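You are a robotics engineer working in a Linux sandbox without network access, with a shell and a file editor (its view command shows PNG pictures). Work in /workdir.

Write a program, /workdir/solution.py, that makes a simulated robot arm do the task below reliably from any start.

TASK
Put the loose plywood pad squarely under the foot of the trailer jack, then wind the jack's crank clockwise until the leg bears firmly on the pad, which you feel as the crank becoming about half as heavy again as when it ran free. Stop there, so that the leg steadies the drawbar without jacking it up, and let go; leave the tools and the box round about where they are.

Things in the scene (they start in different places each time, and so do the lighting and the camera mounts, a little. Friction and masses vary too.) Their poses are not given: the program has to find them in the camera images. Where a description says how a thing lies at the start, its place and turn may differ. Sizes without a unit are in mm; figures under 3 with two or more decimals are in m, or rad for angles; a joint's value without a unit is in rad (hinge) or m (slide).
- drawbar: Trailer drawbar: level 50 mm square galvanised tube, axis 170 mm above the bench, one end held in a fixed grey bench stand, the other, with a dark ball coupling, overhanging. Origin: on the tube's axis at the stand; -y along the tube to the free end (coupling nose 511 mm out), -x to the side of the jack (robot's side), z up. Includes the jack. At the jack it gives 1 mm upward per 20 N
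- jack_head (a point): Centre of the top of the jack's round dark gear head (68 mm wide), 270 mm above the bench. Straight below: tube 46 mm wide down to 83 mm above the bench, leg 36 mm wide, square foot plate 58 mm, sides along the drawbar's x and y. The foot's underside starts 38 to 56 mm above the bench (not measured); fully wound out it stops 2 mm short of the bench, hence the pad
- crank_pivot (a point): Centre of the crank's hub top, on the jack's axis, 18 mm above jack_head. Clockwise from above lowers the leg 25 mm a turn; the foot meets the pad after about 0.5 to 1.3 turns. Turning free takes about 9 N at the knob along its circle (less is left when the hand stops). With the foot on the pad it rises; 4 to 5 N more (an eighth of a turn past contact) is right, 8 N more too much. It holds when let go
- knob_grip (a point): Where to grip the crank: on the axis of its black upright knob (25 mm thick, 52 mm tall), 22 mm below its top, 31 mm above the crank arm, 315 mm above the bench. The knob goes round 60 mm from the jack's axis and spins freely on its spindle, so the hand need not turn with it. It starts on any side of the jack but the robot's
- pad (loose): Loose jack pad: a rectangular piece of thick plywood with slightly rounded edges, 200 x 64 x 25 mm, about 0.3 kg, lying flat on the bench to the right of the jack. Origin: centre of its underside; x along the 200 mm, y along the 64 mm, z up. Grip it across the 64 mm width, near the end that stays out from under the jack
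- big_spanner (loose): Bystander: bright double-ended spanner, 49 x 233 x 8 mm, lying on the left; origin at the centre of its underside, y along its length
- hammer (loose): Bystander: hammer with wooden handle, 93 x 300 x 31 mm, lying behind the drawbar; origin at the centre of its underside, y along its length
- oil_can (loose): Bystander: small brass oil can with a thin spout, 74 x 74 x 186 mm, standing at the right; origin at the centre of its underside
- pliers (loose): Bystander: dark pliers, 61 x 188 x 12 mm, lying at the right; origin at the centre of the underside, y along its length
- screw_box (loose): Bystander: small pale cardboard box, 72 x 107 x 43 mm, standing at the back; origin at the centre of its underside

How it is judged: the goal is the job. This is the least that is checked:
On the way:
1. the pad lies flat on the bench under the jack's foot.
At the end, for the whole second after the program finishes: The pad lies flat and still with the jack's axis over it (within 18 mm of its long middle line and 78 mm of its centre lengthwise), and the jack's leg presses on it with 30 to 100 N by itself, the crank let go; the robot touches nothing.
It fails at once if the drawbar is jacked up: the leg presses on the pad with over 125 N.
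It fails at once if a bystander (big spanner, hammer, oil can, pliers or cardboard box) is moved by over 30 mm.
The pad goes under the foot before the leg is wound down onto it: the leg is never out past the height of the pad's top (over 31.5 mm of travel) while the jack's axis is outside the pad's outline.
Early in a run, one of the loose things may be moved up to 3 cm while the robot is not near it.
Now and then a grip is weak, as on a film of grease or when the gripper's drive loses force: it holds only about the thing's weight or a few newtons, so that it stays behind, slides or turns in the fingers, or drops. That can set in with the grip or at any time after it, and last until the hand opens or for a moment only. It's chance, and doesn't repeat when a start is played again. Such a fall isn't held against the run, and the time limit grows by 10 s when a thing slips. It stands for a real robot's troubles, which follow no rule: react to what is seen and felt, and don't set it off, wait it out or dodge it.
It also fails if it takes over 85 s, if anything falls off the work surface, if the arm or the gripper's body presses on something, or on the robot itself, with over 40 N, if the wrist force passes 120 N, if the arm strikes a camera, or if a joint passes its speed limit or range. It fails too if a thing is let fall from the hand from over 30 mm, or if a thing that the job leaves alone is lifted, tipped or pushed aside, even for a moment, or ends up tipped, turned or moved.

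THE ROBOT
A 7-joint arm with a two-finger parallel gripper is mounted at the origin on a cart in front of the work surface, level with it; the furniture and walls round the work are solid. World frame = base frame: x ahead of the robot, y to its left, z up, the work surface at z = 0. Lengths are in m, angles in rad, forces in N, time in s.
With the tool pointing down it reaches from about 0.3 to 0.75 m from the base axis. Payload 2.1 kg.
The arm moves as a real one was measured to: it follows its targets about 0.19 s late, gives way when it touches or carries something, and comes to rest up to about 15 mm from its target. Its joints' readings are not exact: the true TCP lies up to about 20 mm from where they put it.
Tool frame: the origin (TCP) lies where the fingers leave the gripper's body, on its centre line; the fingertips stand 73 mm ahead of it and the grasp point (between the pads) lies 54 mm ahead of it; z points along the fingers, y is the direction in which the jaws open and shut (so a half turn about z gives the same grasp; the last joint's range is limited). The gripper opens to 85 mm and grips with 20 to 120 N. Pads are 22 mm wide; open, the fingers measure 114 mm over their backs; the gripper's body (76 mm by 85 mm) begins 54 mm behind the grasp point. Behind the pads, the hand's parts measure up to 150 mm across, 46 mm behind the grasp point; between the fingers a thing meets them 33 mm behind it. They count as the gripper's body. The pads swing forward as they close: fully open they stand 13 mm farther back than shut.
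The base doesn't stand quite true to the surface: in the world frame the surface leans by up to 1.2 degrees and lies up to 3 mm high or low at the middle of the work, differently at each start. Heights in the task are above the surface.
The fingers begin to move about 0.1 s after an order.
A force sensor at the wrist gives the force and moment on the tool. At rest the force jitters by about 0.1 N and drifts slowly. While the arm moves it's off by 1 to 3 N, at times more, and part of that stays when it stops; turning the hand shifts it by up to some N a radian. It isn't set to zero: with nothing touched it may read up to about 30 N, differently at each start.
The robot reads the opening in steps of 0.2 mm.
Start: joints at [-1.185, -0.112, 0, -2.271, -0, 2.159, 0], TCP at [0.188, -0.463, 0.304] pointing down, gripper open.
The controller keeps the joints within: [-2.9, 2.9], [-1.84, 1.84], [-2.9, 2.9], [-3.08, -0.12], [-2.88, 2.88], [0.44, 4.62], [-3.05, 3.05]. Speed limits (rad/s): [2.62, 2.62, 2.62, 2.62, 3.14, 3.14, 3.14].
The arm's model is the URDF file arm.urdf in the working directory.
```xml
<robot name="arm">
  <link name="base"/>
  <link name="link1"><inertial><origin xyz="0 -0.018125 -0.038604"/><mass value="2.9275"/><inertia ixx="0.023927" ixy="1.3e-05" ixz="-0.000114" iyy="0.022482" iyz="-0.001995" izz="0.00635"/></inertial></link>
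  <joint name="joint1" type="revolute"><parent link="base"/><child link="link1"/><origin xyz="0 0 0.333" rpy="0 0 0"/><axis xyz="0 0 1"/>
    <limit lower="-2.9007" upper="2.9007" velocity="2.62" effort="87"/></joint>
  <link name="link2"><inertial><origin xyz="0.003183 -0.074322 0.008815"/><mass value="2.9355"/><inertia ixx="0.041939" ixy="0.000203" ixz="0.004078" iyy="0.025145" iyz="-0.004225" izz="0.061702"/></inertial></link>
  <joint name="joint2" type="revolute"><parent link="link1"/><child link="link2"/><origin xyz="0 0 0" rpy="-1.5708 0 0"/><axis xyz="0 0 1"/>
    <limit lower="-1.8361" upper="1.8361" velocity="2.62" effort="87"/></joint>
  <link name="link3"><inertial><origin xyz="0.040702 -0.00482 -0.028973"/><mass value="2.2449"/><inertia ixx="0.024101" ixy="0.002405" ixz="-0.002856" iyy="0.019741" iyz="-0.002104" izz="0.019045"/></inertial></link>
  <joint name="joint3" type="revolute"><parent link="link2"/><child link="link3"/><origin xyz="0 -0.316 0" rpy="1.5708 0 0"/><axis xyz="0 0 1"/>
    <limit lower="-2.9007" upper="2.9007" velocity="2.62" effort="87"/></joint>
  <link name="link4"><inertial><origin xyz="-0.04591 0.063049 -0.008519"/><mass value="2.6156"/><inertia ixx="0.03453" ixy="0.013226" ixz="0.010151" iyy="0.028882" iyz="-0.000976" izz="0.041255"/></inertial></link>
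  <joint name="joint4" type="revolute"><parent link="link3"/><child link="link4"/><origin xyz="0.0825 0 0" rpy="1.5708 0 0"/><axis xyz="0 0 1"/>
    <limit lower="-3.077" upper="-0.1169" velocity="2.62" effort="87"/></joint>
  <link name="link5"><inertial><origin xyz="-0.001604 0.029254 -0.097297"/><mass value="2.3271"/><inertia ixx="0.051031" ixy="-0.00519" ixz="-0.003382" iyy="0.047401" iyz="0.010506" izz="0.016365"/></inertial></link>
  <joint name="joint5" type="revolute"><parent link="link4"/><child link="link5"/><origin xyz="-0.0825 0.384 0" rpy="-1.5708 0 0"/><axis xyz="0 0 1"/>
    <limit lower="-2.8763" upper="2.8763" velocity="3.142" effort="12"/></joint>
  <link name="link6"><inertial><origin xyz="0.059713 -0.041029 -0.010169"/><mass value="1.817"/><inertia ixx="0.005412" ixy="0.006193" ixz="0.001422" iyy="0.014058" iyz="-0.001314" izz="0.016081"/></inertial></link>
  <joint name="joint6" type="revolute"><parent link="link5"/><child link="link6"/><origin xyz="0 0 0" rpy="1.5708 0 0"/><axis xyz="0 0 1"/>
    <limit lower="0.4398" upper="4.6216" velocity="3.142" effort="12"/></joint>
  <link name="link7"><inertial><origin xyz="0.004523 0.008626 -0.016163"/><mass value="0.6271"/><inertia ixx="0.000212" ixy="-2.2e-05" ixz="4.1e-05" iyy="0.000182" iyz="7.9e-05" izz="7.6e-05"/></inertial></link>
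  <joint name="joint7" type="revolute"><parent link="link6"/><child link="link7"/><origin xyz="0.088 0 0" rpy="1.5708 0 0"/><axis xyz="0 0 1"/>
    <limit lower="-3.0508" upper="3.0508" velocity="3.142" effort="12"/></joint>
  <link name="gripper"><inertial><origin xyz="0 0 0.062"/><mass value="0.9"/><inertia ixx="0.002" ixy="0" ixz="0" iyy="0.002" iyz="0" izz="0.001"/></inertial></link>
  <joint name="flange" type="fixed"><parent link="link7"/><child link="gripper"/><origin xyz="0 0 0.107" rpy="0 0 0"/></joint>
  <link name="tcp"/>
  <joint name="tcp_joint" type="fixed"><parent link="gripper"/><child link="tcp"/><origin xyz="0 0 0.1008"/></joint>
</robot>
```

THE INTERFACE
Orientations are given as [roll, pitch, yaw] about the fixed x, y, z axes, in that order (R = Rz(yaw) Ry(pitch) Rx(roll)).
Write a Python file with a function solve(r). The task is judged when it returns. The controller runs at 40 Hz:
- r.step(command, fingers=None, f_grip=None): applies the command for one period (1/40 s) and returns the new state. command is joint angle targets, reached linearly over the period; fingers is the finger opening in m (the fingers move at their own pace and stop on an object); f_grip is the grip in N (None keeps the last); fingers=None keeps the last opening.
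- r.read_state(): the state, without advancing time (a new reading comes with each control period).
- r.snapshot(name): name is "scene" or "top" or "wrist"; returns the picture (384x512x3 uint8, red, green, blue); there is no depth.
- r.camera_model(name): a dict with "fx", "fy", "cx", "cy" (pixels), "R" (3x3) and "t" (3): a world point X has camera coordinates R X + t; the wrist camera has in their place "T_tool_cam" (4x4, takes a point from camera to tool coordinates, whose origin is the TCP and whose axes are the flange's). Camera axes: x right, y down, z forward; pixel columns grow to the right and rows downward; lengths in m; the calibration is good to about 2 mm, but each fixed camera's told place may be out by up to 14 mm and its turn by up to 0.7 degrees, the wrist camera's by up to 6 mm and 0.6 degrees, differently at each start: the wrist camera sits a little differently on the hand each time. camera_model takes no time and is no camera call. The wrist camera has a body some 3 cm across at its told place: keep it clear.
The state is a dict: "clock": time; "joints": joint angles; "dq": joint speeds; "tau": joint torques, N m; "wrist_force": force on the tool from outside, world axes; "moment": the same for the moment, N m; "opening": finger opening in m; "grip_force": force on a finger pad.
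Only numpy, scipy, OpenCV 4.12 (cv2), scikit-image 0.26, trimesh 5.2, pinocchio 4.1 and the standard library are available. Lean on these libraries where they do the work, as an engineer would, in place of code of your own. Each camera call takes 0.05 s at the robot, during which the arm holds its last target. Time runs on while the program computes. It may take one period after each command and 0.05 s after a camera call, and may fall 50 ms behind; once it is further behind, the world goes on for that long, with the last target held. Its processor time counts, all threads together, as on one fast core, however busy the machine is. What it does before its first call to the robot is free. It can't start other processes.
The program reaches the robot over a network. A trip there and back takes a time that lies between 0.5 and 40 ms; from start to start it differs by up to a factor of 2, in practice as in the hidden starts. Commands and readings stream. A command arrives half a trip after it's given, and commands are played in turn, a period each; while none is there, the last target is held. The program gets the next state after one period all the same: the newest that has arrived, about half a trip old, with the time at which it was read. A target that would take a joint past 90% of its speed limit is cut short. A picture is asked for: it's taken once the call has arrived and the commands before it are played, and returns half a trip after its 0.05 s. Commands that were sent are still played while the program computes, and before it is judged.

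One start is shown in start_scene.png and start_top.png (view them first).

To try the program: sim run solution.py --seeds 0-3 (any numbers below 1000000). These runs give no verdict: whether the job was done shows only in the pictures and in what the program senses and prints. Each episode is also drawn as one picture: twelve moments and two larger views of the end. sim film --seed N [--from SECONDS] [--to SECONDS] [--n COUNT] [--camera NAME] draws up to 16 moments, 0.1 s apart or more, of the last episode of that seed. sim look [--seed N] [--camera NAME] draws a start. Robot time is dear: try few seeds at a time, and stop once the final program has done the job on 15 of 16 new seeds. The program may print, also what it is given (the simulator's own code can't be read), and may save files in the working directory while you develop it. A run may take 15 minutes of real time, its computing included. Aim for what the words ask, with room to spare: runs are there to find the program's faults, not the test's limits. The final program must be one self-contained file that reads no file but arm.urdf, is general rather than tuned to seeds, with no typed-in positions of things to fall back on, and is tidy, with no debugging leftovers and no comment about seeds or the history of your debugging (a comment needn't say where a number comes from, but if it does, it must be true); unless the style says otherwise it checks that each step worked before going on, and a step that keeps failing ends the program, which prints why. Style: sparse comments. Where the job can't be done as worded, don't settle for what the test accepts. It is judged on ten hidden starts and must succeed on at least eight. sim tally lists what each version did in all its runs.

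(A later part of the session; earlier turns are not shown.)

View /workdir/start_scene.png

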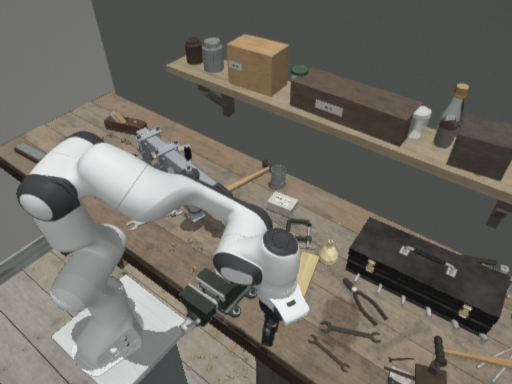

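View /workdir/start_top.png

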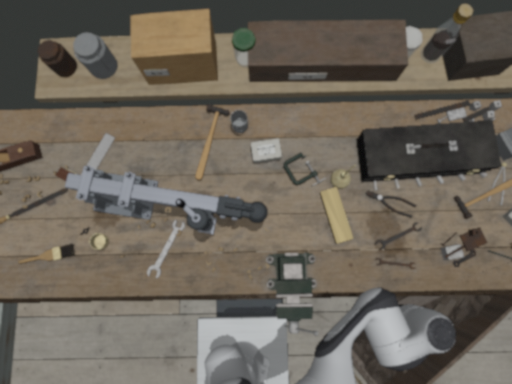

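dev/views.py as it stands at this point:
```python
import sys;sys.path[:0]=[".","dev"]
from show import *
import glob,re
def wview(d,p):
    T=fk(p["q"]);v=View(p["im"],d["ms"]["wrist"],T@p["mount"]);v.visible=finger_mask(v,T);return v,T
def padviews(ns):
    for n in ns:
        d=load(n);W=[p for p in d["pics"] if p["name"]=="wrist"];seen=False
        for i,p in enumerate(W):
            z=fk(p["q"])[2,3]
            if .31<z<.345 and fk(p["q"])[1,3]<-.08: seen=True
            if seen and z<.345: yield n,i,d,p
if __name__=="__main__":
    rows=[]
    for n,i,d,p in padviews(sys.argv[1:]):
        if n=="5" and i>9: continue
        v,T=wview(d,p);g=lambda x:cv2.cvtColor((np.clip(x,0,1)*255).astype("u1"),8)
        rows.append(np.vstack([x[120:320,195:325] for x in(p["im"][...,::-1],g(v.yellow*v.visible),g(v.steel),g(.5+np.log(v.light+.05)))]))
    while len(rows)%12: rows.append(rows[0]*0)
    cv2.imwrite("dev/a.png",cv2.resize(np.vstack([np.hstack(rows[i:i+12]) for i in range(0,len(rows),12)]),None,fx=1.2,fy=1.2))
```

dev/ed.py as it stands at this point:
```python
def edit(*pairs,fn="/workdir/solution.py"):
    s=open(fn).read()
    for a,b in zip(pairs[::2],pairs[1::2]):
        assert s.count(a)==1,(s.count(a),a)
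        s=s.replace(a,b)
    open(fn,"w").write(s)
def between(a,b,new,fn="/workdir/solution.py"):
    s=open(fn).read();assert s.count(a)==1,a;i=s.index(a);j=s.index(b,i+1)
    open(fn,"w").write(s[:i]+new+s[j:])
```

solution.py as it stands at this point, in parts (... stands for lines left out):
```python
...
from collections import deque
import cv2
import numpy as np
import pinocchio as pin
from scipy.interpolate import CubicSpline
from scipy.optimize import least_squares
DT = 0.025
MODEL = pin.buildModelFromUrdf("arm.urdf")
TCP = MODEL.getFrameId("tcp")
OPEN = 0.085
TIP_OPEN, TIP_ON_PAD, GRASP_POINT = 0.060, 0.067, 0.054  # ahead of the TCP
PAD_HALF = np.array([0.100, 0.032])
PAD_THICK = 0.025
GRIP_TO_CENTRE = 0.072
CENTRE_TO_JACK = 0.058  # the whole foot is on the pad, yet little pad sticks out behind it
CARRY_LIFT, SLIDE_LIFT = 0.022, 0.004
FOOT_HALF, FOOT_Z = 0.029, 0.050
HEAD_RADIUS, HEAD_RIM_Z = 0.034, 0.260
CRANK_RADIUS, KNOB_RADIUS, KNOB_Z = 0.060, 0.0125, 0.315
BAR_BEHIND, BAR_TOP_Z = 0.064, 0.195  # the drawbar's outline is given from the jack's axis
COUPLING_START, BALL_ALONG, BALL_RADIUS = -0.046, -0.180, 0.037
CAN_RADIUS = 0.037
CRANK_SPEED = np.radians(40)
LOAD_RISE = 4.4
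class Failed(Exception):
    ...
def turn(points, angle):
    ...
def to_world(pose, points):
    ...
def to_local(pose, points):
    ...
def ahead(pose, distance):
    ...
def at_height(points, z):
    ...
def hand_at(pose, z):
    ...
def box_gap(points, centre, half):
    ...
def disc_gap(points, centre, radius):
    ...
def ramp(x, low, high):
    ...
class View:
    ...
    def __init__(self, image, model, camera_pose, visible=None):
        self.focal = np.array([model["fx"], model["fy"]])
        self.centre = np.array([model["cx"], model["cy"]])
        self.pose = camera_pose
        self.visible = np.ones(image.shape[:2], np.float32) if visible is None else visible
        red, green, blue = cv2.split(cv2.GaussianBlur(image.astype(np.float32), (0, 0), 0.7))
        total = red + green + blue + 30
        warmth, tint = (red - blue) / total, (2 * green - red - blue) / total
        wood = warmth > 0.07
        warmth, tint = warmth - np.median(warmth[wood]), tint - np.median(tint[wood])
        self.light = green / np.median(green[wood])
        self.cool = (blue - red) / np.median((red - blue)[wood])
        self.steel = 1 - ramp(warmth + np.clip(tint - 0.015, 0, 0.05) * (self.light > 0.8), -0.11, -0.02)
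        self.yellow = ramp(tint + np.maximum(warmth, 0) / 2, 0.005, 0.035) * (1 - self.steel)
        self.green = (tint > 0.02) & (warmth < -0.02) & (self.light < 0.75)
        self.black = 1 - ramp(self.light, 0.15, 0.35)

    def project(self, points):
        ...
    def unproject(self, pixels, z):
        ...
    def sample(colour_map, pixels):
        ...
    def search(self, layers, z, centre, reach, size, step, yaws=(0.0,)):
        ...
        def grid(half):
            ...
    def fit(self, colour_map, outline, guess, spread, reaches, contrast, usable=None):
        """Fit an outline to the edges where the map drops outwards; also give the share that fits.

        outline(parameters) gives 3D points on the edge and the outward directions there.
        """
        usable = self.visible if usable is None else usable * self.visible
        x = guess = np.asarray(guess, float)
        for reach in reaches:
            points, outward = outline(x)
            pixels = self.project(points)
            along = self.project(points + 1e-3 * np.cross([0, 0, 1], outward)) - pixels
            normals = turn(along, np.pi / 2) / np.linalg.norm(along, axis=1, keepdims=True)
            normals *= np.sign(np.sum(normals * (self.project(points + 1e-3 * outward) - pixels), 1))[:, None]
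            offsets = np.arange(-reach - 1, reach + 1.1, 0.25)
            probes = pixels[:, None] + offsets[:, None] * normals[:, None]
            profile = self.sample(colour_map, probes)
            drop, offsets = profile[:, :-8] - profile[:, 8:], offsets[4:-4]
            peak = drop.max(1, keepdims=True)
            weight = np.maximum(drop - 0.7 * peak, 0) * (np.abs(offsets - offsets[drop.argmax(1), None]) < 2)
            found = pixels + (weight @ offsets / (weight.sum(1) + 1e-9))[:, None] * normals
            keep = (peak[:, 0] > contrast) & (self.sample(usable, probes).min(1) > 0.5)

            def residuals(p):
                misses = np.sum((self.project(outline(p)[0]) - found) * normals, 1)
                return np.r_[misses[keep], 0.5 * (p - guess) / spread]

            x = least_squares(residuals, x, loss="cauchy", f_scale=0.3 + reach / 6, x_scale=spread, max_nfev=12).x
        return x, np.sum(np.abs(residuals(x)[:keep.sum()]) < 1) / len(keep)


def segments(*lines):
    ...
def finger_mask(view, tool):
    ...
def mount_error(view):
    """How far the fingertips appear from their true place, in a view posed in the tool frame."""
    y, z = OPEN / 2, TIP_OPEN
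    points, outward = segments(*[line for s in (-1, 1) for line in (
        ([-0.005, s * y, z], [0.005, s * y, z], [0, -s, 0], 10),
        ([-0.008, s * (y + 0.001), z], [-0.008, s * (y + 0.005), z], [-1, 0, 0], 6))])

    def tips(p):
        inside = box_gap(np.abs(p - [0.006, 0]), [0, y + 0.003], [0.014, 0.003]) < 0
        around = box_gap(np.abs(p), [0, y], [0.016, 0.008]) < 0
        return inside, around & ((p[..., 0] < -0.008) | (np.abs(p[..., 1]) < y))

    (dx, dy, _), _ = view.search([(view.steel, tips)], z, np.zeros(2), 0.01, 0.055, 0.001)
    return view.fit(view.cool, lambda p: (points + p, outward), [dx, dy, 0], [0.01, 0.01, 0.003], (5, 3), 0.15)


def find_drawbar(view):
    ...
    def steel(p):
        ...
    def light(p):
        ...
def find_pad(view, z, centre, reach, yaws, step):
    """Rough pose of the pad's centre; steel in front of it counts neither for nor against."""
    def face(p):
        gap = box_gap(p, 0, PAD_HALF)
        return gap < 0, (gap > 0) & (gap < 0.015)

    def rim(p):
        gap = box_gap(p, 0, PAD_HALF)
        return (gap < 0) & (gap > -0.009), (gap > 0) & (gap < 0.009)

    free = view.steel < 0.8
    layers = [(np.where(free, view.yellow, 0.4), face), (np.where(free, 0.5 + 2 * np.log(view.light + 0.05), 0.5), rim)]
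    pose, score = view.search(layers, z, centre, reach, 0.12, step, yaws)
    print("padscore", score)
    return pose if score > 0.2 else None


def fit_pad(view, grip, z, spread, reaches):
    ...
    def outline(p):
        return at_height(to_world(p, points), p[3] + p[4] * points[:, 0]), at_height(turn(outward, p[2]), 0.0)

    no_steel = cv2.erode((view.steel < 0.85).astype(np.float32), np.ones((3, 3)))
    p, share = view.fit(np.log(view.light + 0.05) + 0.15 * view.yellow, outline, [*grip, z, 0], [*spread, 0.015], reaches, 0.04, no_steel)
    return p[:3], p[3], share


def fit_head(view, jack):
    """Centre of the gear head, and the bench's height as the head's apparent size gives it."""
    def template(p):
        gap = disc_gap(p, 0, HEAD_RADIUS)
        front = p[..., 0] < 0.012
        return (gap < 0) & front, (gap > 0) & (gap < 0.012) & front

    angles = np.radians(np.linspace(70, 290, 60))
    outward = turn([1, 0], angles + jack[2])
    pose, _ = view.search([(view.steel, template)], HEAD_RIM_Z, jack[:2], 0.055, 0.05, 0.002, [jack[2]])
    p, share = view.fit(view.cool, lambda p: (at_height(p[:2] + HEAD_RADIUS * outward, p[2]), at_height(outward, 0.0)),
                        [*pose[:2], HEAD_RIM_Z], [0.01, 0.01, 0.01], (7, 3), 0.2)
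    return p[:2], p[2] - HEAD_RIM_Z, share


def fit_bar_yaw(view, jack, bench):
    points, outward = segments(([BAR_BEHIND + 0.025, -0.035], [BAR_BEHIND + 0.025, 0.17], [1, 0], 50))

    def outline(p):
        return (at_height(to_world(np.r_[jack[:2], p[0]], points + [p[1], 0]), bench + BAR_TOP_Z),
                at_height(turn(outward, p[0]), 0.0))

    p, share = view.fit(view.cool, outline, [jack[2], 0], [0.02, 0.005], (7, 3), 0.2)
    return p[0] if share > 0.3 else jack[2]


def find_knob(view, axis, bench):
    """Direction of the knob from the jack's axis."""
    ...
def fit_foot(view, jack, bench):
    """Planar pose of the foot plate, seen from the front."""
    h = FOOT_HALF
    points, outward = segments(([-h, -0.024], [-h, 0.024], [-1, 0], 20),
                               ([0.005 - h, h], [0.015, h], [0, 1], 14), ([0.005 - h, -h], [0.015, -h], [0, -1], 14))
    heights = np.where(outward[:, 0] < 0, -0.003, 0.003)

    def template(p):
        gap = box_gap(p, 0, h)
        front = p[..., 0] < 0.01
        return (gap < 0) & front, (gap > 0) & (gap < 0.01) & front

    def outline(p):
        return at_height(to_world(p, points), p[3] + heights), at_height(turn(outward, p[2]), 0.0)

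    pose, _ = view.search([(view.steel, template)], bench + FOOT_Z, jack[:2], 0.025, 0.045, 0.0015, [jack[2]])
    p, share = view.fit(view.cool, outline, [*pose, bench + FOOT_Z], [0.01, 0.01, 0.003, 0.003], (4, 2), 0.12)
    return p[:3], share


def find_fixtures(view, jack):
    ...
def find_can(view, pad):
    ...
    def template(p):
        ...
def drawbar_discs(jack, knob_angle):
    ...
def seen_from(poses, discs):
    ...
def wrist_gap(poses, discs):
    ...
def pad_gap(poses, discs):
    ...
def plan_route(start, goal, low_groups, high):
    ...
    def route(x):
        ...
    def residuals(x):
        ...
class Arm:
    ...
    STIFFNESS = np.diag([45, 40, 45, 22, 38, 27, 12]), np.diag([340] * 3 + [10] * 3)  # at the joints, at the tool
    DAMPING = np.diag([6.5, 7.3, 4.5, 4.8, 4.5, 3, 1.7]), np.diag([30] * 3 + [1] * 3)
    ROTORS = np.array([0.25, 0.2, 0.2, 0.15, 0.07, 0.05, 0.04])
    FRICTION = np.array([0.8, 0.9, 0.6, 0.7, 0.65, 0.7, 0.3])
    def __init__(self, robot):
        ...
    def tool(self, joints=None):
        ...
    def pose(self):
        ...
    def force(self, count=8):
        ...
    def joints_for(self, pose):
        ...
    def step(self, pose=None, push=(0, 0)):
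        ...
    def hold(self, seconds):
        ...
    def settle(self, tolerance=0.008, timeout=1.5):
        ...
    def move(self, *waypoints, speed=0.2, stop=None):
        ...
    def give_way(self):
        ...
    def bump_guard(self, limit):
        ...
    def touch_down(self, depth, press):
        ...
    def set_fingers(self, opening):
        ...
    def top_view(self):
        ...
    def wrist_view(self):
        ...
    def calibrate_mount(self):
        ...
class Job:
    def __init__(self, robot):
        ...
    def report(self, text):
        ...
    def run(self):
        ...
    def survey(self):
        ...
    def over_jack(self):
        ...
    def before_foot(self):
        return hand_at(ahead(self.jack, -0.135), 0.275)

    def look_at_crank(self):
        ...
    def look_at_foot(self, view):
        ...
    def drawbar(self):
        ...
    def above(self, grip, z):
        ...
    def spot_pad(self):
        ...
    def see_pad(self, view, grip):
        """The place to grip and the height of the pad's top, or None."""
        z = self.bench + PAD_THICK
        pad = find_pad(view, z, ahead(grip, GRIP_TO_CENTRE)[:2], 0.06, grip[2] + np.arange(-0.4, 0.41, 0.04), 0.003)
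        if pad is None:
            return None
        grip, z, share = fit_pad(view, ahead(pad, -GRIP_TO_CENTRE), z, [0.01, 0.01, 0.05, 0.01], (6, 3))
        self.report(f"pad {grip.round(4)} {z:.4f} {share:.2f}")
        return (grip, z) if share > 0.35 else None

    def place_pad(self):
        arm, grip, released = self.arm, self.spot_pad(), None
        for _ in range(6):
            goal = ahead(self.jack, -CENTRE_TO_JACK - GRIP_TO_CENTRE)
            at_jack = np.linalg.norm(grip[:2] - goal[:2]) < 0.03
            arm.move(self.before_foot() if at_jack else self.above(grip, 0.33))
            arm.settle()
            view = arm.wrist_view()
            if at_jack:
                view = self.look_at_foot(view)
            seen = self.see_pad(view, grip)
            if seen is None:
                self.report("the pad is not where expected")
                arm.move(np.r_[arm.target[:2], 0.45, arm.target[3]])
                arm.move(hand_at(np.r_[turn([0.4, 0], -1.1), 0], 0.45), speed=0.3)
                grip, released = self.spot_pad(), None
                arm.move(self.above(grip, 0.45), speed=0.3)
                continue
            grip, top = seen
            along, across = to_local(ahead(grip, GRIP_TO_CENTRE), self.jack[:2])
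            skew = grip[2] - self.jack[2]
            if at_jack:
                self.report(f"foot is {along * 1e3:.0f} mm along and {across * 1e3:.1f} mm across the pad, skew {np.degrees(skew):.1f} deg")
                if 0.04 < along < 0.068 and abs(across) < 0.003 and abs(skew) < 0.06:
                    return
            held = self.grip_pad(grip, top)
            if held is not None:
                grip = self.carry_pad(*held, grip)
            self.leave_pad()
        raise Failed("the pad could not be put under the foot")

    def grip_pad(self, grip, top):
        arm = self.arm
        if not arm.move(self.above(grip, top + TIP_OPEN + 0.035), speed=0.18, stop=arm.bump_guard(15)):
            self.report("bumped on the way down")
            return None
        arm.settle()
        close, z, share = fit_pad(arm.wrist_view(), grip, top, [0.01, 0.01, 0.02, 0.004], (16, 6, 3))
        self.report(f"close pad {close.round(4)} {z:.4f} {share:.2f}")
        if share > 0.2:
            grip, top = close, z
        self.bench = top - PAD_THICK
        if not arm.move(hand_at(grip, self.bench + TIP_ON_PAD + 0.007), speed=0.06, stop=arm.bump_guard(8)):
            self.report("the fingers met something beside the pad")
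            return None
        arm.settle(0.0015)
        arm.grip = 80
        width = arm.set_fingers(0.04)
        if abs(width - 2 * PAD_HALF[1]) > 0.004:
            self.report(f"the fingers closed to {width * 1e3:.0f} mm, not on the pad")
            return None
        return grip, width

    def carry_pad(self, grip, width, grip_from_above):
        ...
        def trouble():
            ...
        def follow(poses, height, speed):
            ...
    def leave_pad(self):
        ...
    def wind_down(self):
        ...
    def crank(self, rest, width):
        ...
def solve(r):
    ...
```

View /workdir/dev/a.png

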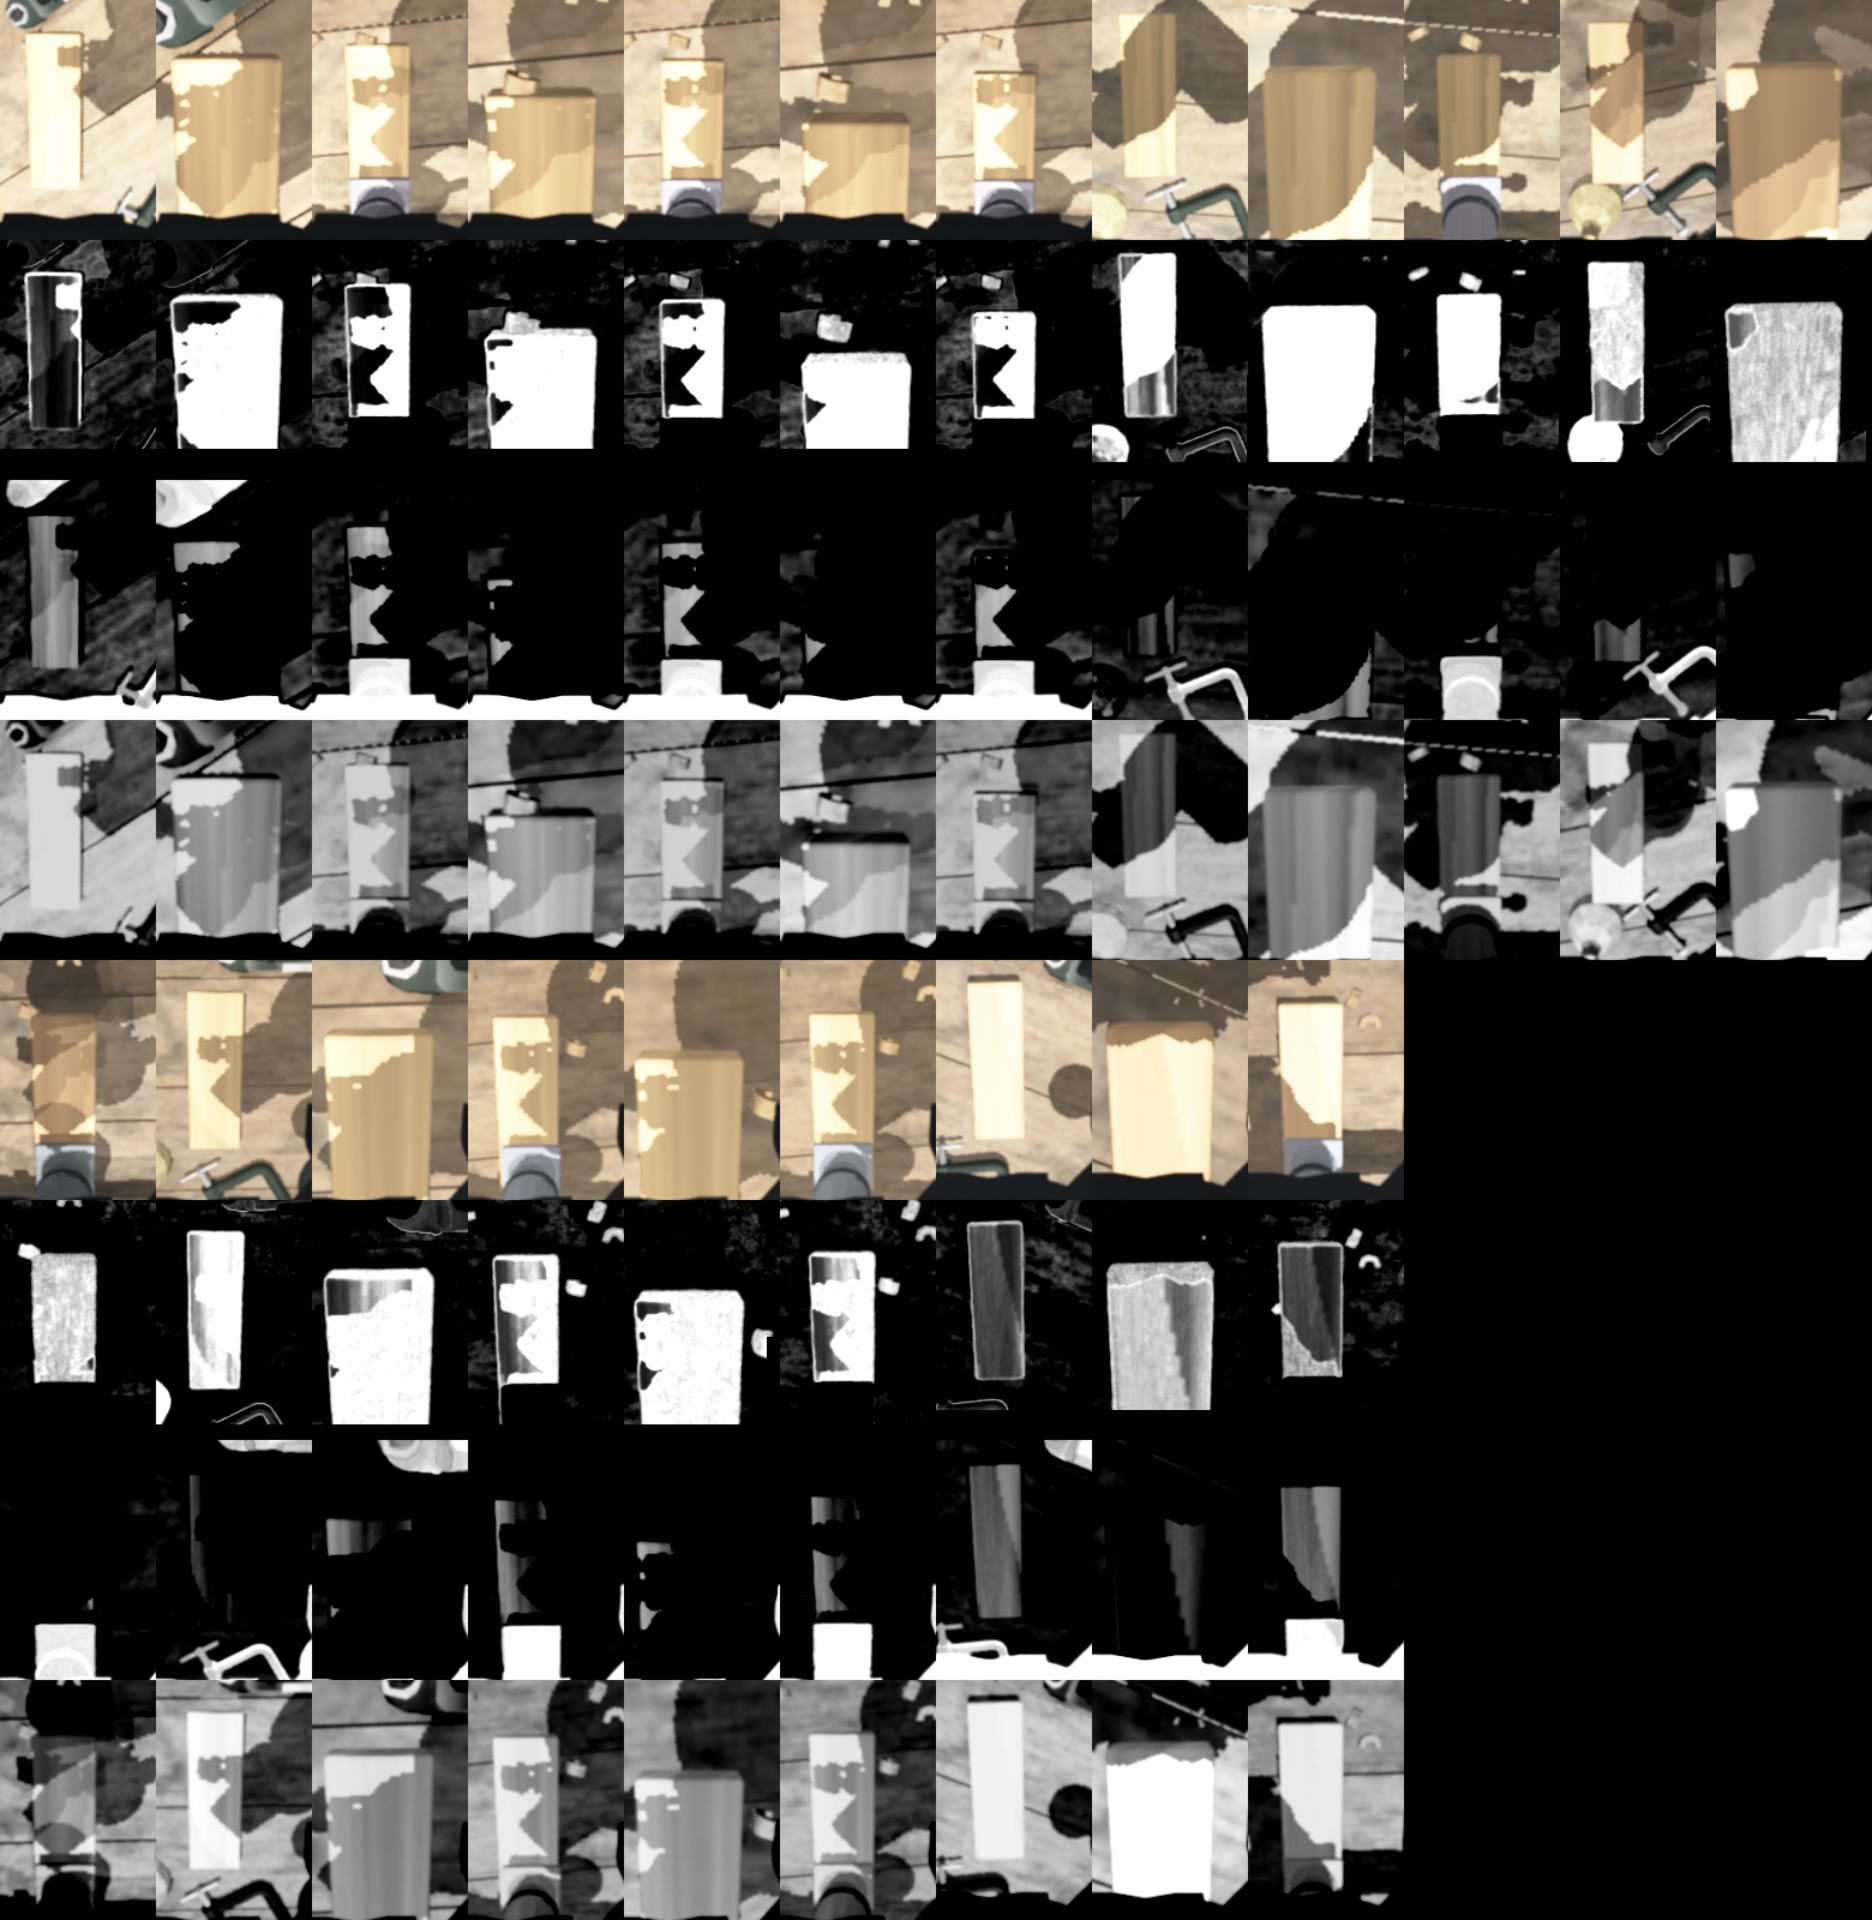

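```bash
cd /workdir; cat > dev/t3.py <<'E'
import sys;sys.path[:0]=[".","dev"]
from views import *
for n,i,d,p in padviews("5 3 7 10 102".split()):
    im=cv2.GaussianBlur(p["im"],(0,0),.7).astype(int);a=im[150:270,238:262].reshape(-1,3);b=np.vstack([im[100:230,120:195].reshape(-1,3),im[100:230,310:380].reshape(-1,3)]);b=b[b[:,0]-b[:,2]>20]
    pick=lambda x,q:x[np.argsort(x[:,1])[int(q*(len(x)-1))]]
    print(n,i,"pad",pick(a,.8),pick(a,.98),"bench",pick(b,.5),pick(b,.9),pick(b,.99))
for i in [3,6,9,12]+list(range(13,33)):
    im=cv2.imread(f"pics/look_{i}.png")[...,::-1].astype(int);b=im[40:230,330:512].reshape(-1,3);b=b[b[:,0]-b[:,2]>4];print(i,pick(b,.5),pick(b,.8),pick(b,.97),pick(b,.999))
E
python dev/t3.py
```

```text
5 3 pad [255 254 239] [255 255 244] bench [234 210 172] [246 233 203] [249 239 215]
5 4 pad [235 216 183] [255 255 242] bench [173 152 127] [233 212 178] [238 221 190]
5 5 pad [255 255 249] [255 255 243] bench [220 193 160] [247 234 205] [251 241 220]
5 6 pad [229 198 148] [236 214 169] bench [195 171 143] [241 225 191] [247 235 209]
5 7 pad [255 254 237] [255 255 244] bench [222 194 160] [246 234 205] [251 242 222]
5 8 pad [228 197 147] [237 216 171] bench [195 173 144] [238 224 196] [245 235 212]
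5 9 pad [255 255 242] [255 255 244] bench [217 194 163] [248 234 206] [251 242 223]
5 10 pad [226 194 145] [236 214 169] bench [197 173 143] [240 225 194] [245 235 212]
5 11 pad [255 255 248] [255 255 248] bench [220 194 162] [246 234 209] [251 242 221]
5 12 pad [227 195 145] [237 217 172] bench [191 175 157] [239 224 192] [247 235 209]
5 13 pad [255 255 244] [255 255 245] bench [219 194 163] [247 234 206] [251 242 223]
5 14 pad [226 194 145] [237 216 171] bench [196 172 142] [239 224 196] [245 235 212]
5 15 pad [200 168 125] [238 213 162] bench [195 171 142] [238 224 194] [245 235 211]
3 3 pad [254 250 220] [255 252 226] bench [226 205 177] [239 225 194] [242 229 199]
3 4 pad [191 165 123] [194 170 126] bench [188 173 152] [246 236 213] [250 242 226]
3 5 pad [174 150 111] [253 247 211] bench [226 208 184] [241 228 200] [244 232 205]
7 3 pad [254 250 226] [254 252 232] bench [203 179 154] [226 202 174] [229 209 182]
7 4 pad [176 144 109] [229 195 152] bench [149 129 109] [238 223 196] [247 236 213]
7 5 pad [202 168 128] [228 192 148] bench [204 177 150] [227 207 183] [236 219 190]
10 3 pad [252 243 202] [254 247 211] bench [190 166 138] [215 190 157] [219 196 164]
10 4 pad [242 223 173] [254 247 211] bench [202 179 150] [224 201 171] [232 213 181]
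10 5 pad [253 245 205] [254 249 216] bench [184 164 140] [229 200 152] [231 210 174]
10 6 pad [199 170 128] [202 174 130] bench [184 163 137] [210 185 156] [238 213 165]
10 7 pad [253 245 208] [254 249 219] bench [184 164 140] [226 201 169] [231 210 177]
102 3 pad [255 253 238] [255 254 239] bench [222 197 167] [228 209 183] [233 215 185]
102 4 pad [253 242 208] [254 249 224] bench [172 156 139] [210 188 162] [219 196 169]
102 5 pad [255 252 233] [255 254 239] bench [200 175 147] [218 198 174] [233 213 185]
3 [207 184 154] [227 203 158] [254 251 227] [254 252 231]
6 [229 201 167] [235 217 189] [241 228 201] [255 254 232]
9 [219 193 162] [230 209 180] [254 251 223] [255 254 235]
12 [226 209 185] [240 228 199] [255 252 227] [255 254 234]
13 [240 225 196] [248 238 219] [252 245 229] [255 255 247]
14 [242 227 196] [248 239 221] [255 255 242] [255 255 243]
15 [220 200 173] [230 216 194] [253 245 211] [254 252 233]
16 [225 209 191] [240 227 202] [255 254 241] [255 255 245]
17 [241 226 198] [250 237 209] [255 254 235] [255 255 242]
18 [226 205 180] [234 219 193] [243 230 204] [255 254 240]
19 [221 193 156] [230 212 182] [255 250 216] [255 253 232]
20 [220 193 166] [232 211 183] [255 252 227] [255 253 231]
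21 [235 218 187] [244 233 209] [255 254 236] [255 254 235]
22 [228 206 177] [239 226 197] [254 250 229] [255 252 232]
23 [195 175 152] [231 210 180] [236 222 197] [234 231 229]
24 [234 215 183] [244 231 204] [255 253 232] [255 254 236]
25 [230 210 184] [243 230 203] [255 254 235] [255 254 236]
26 [231 207 171] [241 224 186] [255 252 226] [255 253 229]
27 [226 202 173] [238 222 187] [255 252 229] [255 254 237]
28 [229 205 173] [239 224 195] [255 254 240] [255 255 242]
29 [209 185 154] [228 208 177] [255 252 228] [255 254 233]
30 [234 212 178] [242 228 202] [255 255 245] [255 255 239]
31 [239 220 184] [245 232 206] [249 240 223] [255 254 238]
32 [190 166 137] [225 195 160] [250 238 186] [254 249 211]
```

```bash
cd /workdir; cat > dev/e7.py <<'E'
from ed import *
edit("        red, green, blue = cv2.split(cv2.GaussianBlur(image.astype(np.float32), (0, 0), 0.7))",
"        red, green, blue = cv2.split(cv2.GaussianBlur(UNCLIP[image], (0, 0), 0.7))",
"# Vision\n","""# Vision

LEVELS = np.arange(256, dtype=np.float32)
UNCLIP = np.minimum(LEVELS, 200) - 50 * np.log(1 - np.maximum(LEVELS - 200, 0) / 56)  # undoes the squeezed highlights

""",
"self.steel = 1 - ramp(warmth + np.clip(tint - 0.015, 0, 0.05) * (self.light > 0.8), -0.11, -0.02)","self.steel = 1 - ramp(warmth + np.clip(tint - 0.015, 0, 0.1) * (self.light > 0.8), -0.11, -0.02)",
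'''Fit an outline to the edges where the map drops outwards; also give the share that fits.''','''Fit an outline to the edges where the map drops outwards; also tell which points fit.''',
"        return x, np.sum(np.abs(residuals(x)[:keep.sum()]) < 1) / len(keep)","        keep[keep] = np.abs(residuals(x)[:keep.sum()]) < max(reach / 3, 1)\n        return x, keep",
"    return view.fit(view.cool, lambda p: (points + p, outward), [dx, dy, 0], [0.01, 0.01, 0.003], (5, 3), 0.15)",
"    error, fits = view.fit(view.cool, lambda p: (points + p, outward), [dx, dy, 0], [0.01, 0.01, 0.003], (5, 3), 0.15)\n    return error, fits.mean()",
"    p, share = view.fit(view.cool, lambda p: (at_height","    p, fits = view.fit(view.cool, lambda p: (at_height","HEAD_RIM_Z, share","HEAD_RIM_Z, fits.mean()",
"    p, share = view.fit(view.cool, outline, [jack[2], 0]","    p, fits = view.fit(view.cool, outline, [jack[2], 0]","p[0] if share > 0.3","p[0] if fits.mean() > 0.3",
"    p, share = view.fit(view.cool, outline, [*pose","    p, fits = view.fit(view.cool, outline, [*pose","return p[:3], share\n","return p[:3], fits.mean()\n")
between("    free = view.steel < 0.8","def fit_head",'''    def near_end(p):
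        return (box_gap(p, [0.02 - PAD_HALF[0], 0], [0.02, 0.026]) < 0, box_gap(p, [-0.008 - PAD_HALF[0], 0], [0.008, 0.026]) < 0)

    free = view.steel < 0.7
    yellow = np.where(free, view.yellow, 0.2)
    layers = [(yellow, face), (yellow, near_end), (np.where(free, 0.5 + 1.5 * np.log(view.light + 0.05), 0.5), rim)]
    pose, score = view.search(layers, z, centre, reach, 0.125, step, yaws)
    print("padscore", score)
    return pose if score > 0.15 else None


def fit_pad(view, grip, z, spread, reaches):
    """Refine the planar pose of the place to grip and the height of the pad's top there, or None."""
    near, far, side = GRIP_TO_CENTRE - PAD_HALF[0], GRIP_TO_CENTRE + PAD_HALF[0], PAD_HALF[1]
    points, outward = segments(
        ([near, -0.026], [near, 0.026], [-1, 0], 20), ([far, -0.026], [far, 0.026], [1, 0], 10),
        ([near + 0.008, side], [far - 0.008, side], [0, 1], 40), ([near + 0.008, -side], [far - 0.008, -side], [0, -1], 40))
    facing = np.sum((to_local(grip, view.pose[:2, 3]) - points) * outward, 1) > 0
    heights = np.where(facing, 0.002 - PAD_THICK, -0.002)
    points += outward * 0.7 * (view.pose[2, 3] - z) / view.focal[0]  # blur widens the bright pad

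    def outline(p):
        return at_height(to_world(p, points), p[3] + heights + p[4] * points[:, 0]), at_height(turn(outward, p[2]), 0.0)

    p, fits = view.fit(view.yellow + 0.2 * np.log(view.light + 0.05), outline, [*grip, z, 0], [*spread, 0.015],
                       reaches, 0.12, (view.steel < 0.7).astype(np.float32))
    near_end, _, left, right = (part.sum() for part in np.split(fits, [20, 30, 70]))
    print("fits", near_end, left, right)
    return (p[:3], p[3]) if min(near_end, left, right) >= 8 else None


''')
between("        grip, z, share = fit_pad(view, ahead(pad","    def place_pad",'''        return fit_pad(view, ahead(pad, -GRIP_TO_CENTRE), z, [0.01, 0.01, 0.05, 0.01], (6, 3))

''')
between("        close, z, share = fit_pad(arm","        self.bench = top",'''        close = fit_pad(arm.wrist_view(), grip, top, [0.01, 0.01, 0.01, 0.004], (18, 8, 4))
        self.report(f"pad {grip.round(4)} {top:.4f} close {close}")
        if close is None:
            self.report("the pad is not made out from close by")
            return None
        grip, top = close
''')
edit("hand_at(ahead(self.jack, -0.135), 0.275)","hand_at(ahead(self.jack, -0.13), 0.30)")
E
python dev/e7.py; cat > dev/t_pad.py <<'E'
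import sys;sys.path[:0]=[".","dev"]
from views import *
import io,contextlib
np.set_printoptions(precision=4,suppress=True)
rows=[]
for n,i,d,p in padviews(sys.argv[1:]):
    v,T=wview(d,p);o=io.StringIO();grip=np.r_[T[:2,3],np.arctan2(T[1,0],T[0,0])]
    with contextlib.redirect_stdout(o):
        if T[2,3]>.2:
            pad=find_pad(v,.025,ahead(grip,.072)[:2],.06,grip[2]+np.arange(-.4,.41,.04),.003)
            r=None if pad is None else fit_pad(v,ahead(pad,-.072),.025,[.01,.01,.05,.01],(6,3));last=r
        else: r=fit_pad(v,*last,[.01,.01,.01,.004],(18,8,4)) if last else None
    print(n,i,"z%.2f"%T[2,3],r,o.getvalue().replace("\n"," "))
    im=cv2.resize(p["im"][...,::-1],None,fx=2,fy=2,interpolation=cv2.INTER_CUBIC)
    if r: cv2.polylines(im,[(v.project(at_height(to_world(ahead(r[0],.072),PAD_HALF*[[1,1],[1,-1],[-1,-1],[-1,1]]),r[1]))*2+.5).round().astype("i4")],True,(255,0,0))
    rows.append(np.vstack([im[230:630,400:620],cv2.resize(cv2.cvtColor((v.yellow*255).astype("u1"),8),None,fx=2,fy=2)[230:630:2,400:620]]))
while len(rows)%10: rows.append(rows[0]*0)
cv2.imwrite("dev/a.png",np.vstack([np.hstack(rows[i:i+10]) for i in range(0,min(len(rows),30),10)]))
E
python dev/t_pad.py 5 3 7 10 102
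```

View /workdir/dev/a.png

```text
5 3 z0.33 (array([ 0.4305, -0.2664, -0.6   ]), np.float64(0.020246747067780492)) padscore 0.77065337 fits 20 40 39 
5 4 z0.13 (array([ 0.4287, -0.2617, -0.593 ]), np.float64(0.022450518816998707)) fits 20 20 20 
5 5 z0.28 (array([ 0.4472,  0.0815, -0.0928]), np.float64(0.024404378544239855)) padscore 0.60338455 fits 17 30 30 
5 6 z0.13 (array([ 0.4444,  0.0839, -0.0806]), np.float64(0.02844722928173883)) fits 13 14 14 
5 7 z0.28 (array([ 0.4631,  0.0815, -0.0902]), np.float64(0.024868016448011402)) padscore 0.5854846 fits 20 26 26 
5 8 z0.13 (array([ 0.459 ,  0.0841, -0.0831]), np.float64(0.028706710643090782)) fits 20 11 11 
5 9 z0.28 (array([ 0.4756,  0.0798, -0.092 ]), np.float64(0.026429452556725498)) padscore 0.56595343 fits 20 23 23 
5 10 z0.13 (array([ 0.4718,  0.0826, -0.0922]), np.float64(0.028835623913716683)) fits 20 8 8 
5 11 z0.28 (array([ 0.4757,  0.0798, -0.0908]), np.float64(0.025872911750555727)) padscore 0.5710618 fits 20 24 22 
5 12 z0.14 (array([ 0.4718,  0.0825, -0.0926]), np.float64(0.0288764439938621)) fits 20 8 8 
5 13 z0.28 (array([ 0.4756,  0.0798, -0.0906]), np.float64(0.02594684688152198)) padscore 0.5695106 fits 20 24 23 
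5 14 z0.13 (array([ 0.4717,  0.0826, -0.0902]), np.float64(0.028979848336787784)) fits 20 8 8 
5 15 z0.13 None fits 20 5 6 
3 3 z0.33 (array([ 0.4541, -0.3526,  0.1081]), np.float64(0.016654556625032974)) padscore 0.7278862 fits 20 40 40 
3 4 z0.13 (array([ 0.452 , -0.3467,  0.1134]), np.float64(0.022732728112143673)) fits 20 19 19 
3 5 z0.28 (array([0.4574, 0.074 , 0.0942]), np.float64(0.024906737154650013)) padscore 0.49915585 fits 20 27 27 
7 3 z0.33 (array([ 0.4697, -0.3039, -0.1953]), np.float64(0.013788180410357724)) padscore 0.54229784 fits 20 40 36 
7 4 z0.13 (array([ 0.4665, -0.2981, -0.1924]), np.float64(0.023415310537900472)) fits 20 19 19 
7 5 z0.28 (array([ 0.4474,  0.1085, -0.0133]), np.float64(0.02594705017089056)) padscore 0.5302076 fits 19 28 27 
10 3 z0.33 (array([ 0.4394, -0.2867, -0.017 ]), np.float64(0.02230145992861853)) padscore 0.64373875 fits 20 39 40 
10 4 z0.14 (array([ 0.4375, -0.2811, -0.0102]), np.float64(0.028940127342194397)) fits 20 20 20 
10 5 z0.28 (array([ 0.4034,  0.0193, -0.0791]), np.float64(0.027936140162338603)) padscore 0.6356338 fits 20 29 29 
10 6 z0.14 (array([ 0.3999,  0.0228, -0.0723]), np.float64(0.03186123754816197)) fits 20 17 17 
10 7 z0.28 (array([ 0.4028,  0.0227, -0.072 ]), np.float64(0.02787218102809112)) padscore 0.6323496 fits 20 29 29 
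102 3 z0.33 (array([ 0.4521, -0.3109,  0.4339]), np.float64(-0.013647045085788016)) padscore 0.7765803 fits 19 32 35 
102 4 z0.14 (array([ 0.4442, -0.3076,  0.431 ]), np.float64(0.02079111919803163)) fits 20 17 18 
102 5 z0.28 (array([ 0.3738,  0.0534, -0.0171]), np.float64(0.00022764882523330115)) padscore 0.6264735 fits 13 29 31
```

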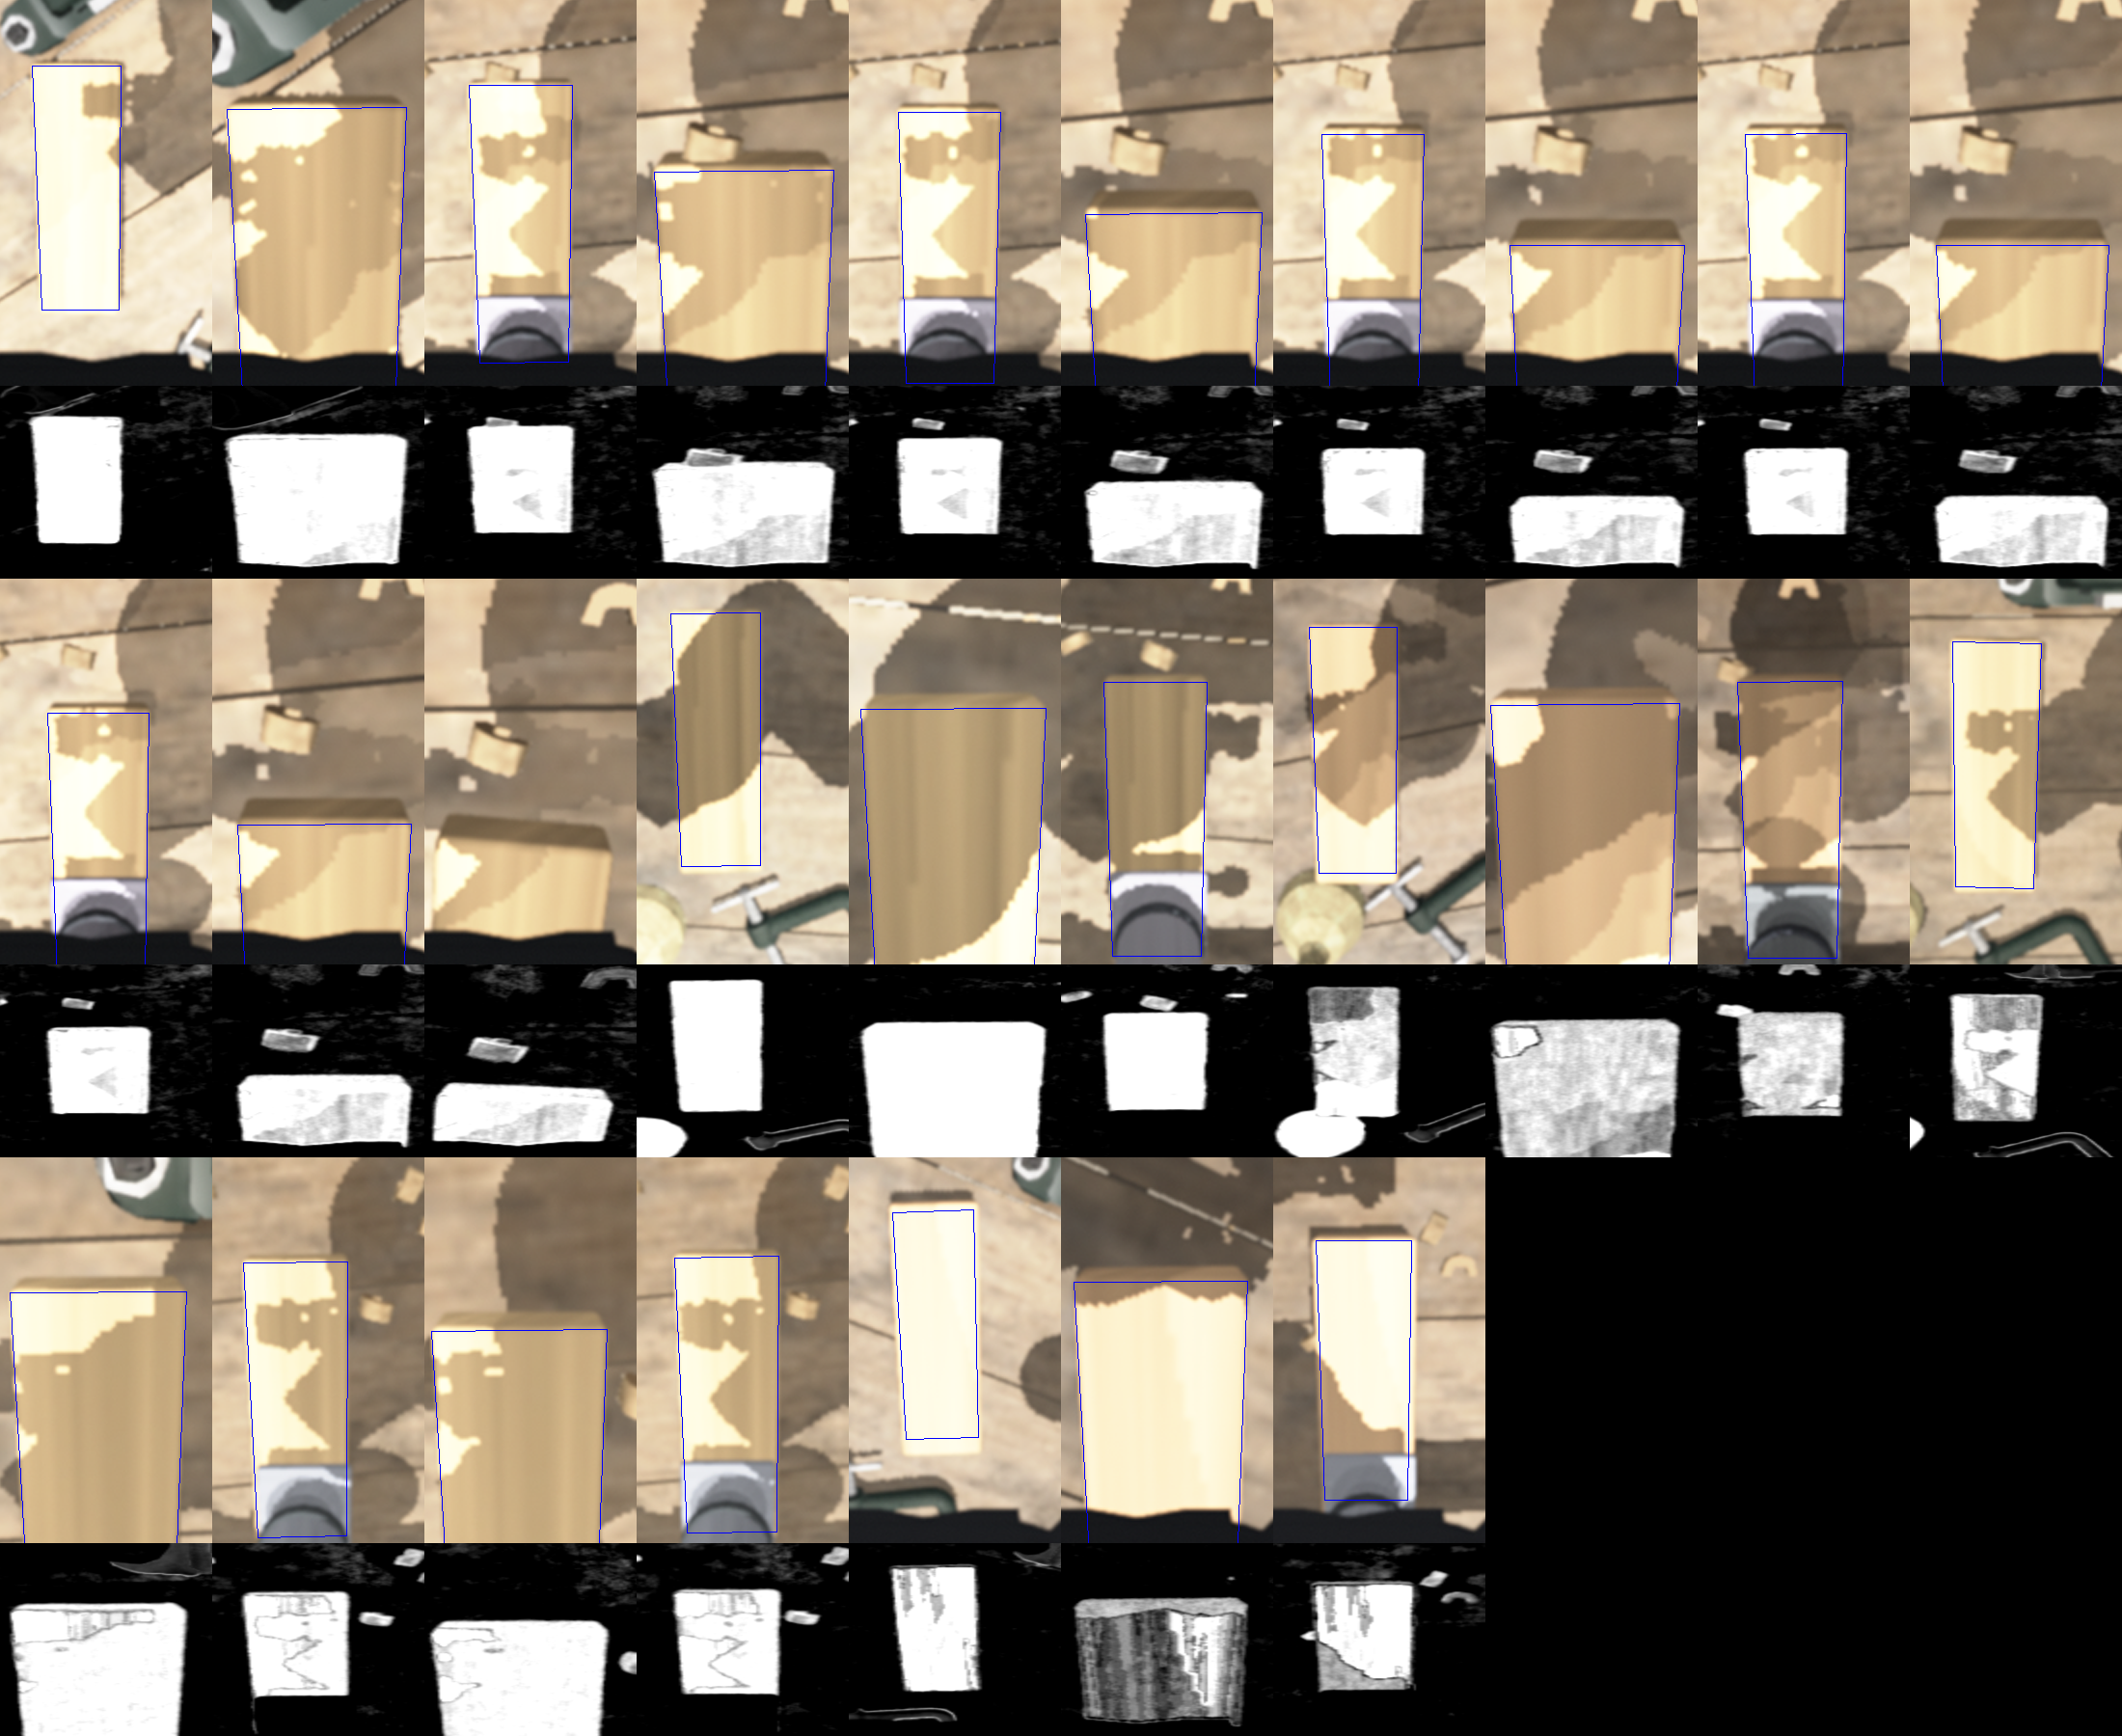

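```bash
cd /workdir; cat > dev/t4.py <<'E'
import sys;sys.path[:0]=[".","dev"]
from views import *
sets=[]
for n,i,d,p in padviews("5 3 7 10 102".split()):
    im=p["im"];x0,x1,y0,y1=(238,262,180,260) if not(n=="5" and i>5) else (0,0,0,0)
    a=im[y0:y1,x0:x1].reshape(-1,3)
    if len(a) and a[:,1].max()>240 and a[:,1].min()<215 and (a[:,0]>a[:,2]).all(): sets.append(a[a[:,0]<255])
L=np.arange(256.);out=[]
for kind in("exp","tanh"):
  for k in(150,165,178,190,204,215):
    for top in(255.3,256,257):
        u=np.maximum(L-k,0)/(top-k);lut=np.minimum(L,k)+(top-k)*(-np.log(1-u) if kind=="exp" else np.arctanh(u))
        c=0
        for a in sets:
            f=lut[a];S=f.sum(1);c+=np.std((2*f[:,1]-f[:,0]-f[:,2])/S)+np.std((f[:,0]-f[:,2])/S)
        out.append((round(c/len(sets),4),kind,k,top))
print(len(sets),*sorted(out)[:8],[o for o in out if o[1:]==("exp",204,256)],sep="\n")
E
python dev/t4.py
```

```text
14
(np.float64(0.0143), 'tanh', 178, 256)
(np.float64(0.0143), 'tanh', 178, 257)
(np.float64(0.0145), 'tanh', 190, 256)
(np.float64(0.0147), 'tanh', 190, 255.3)
(np.float64(0.0151), 'exp', 215, 257)
(np.float64(0.0154), 'exp', 215, 256)
(np.float64(0.0159), 'tanh', 165, 257)
(np.float64(0.0159), 'tanh', 190, 257)
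[(np.float64(0.0205), 'exp', 204, 256)]
```

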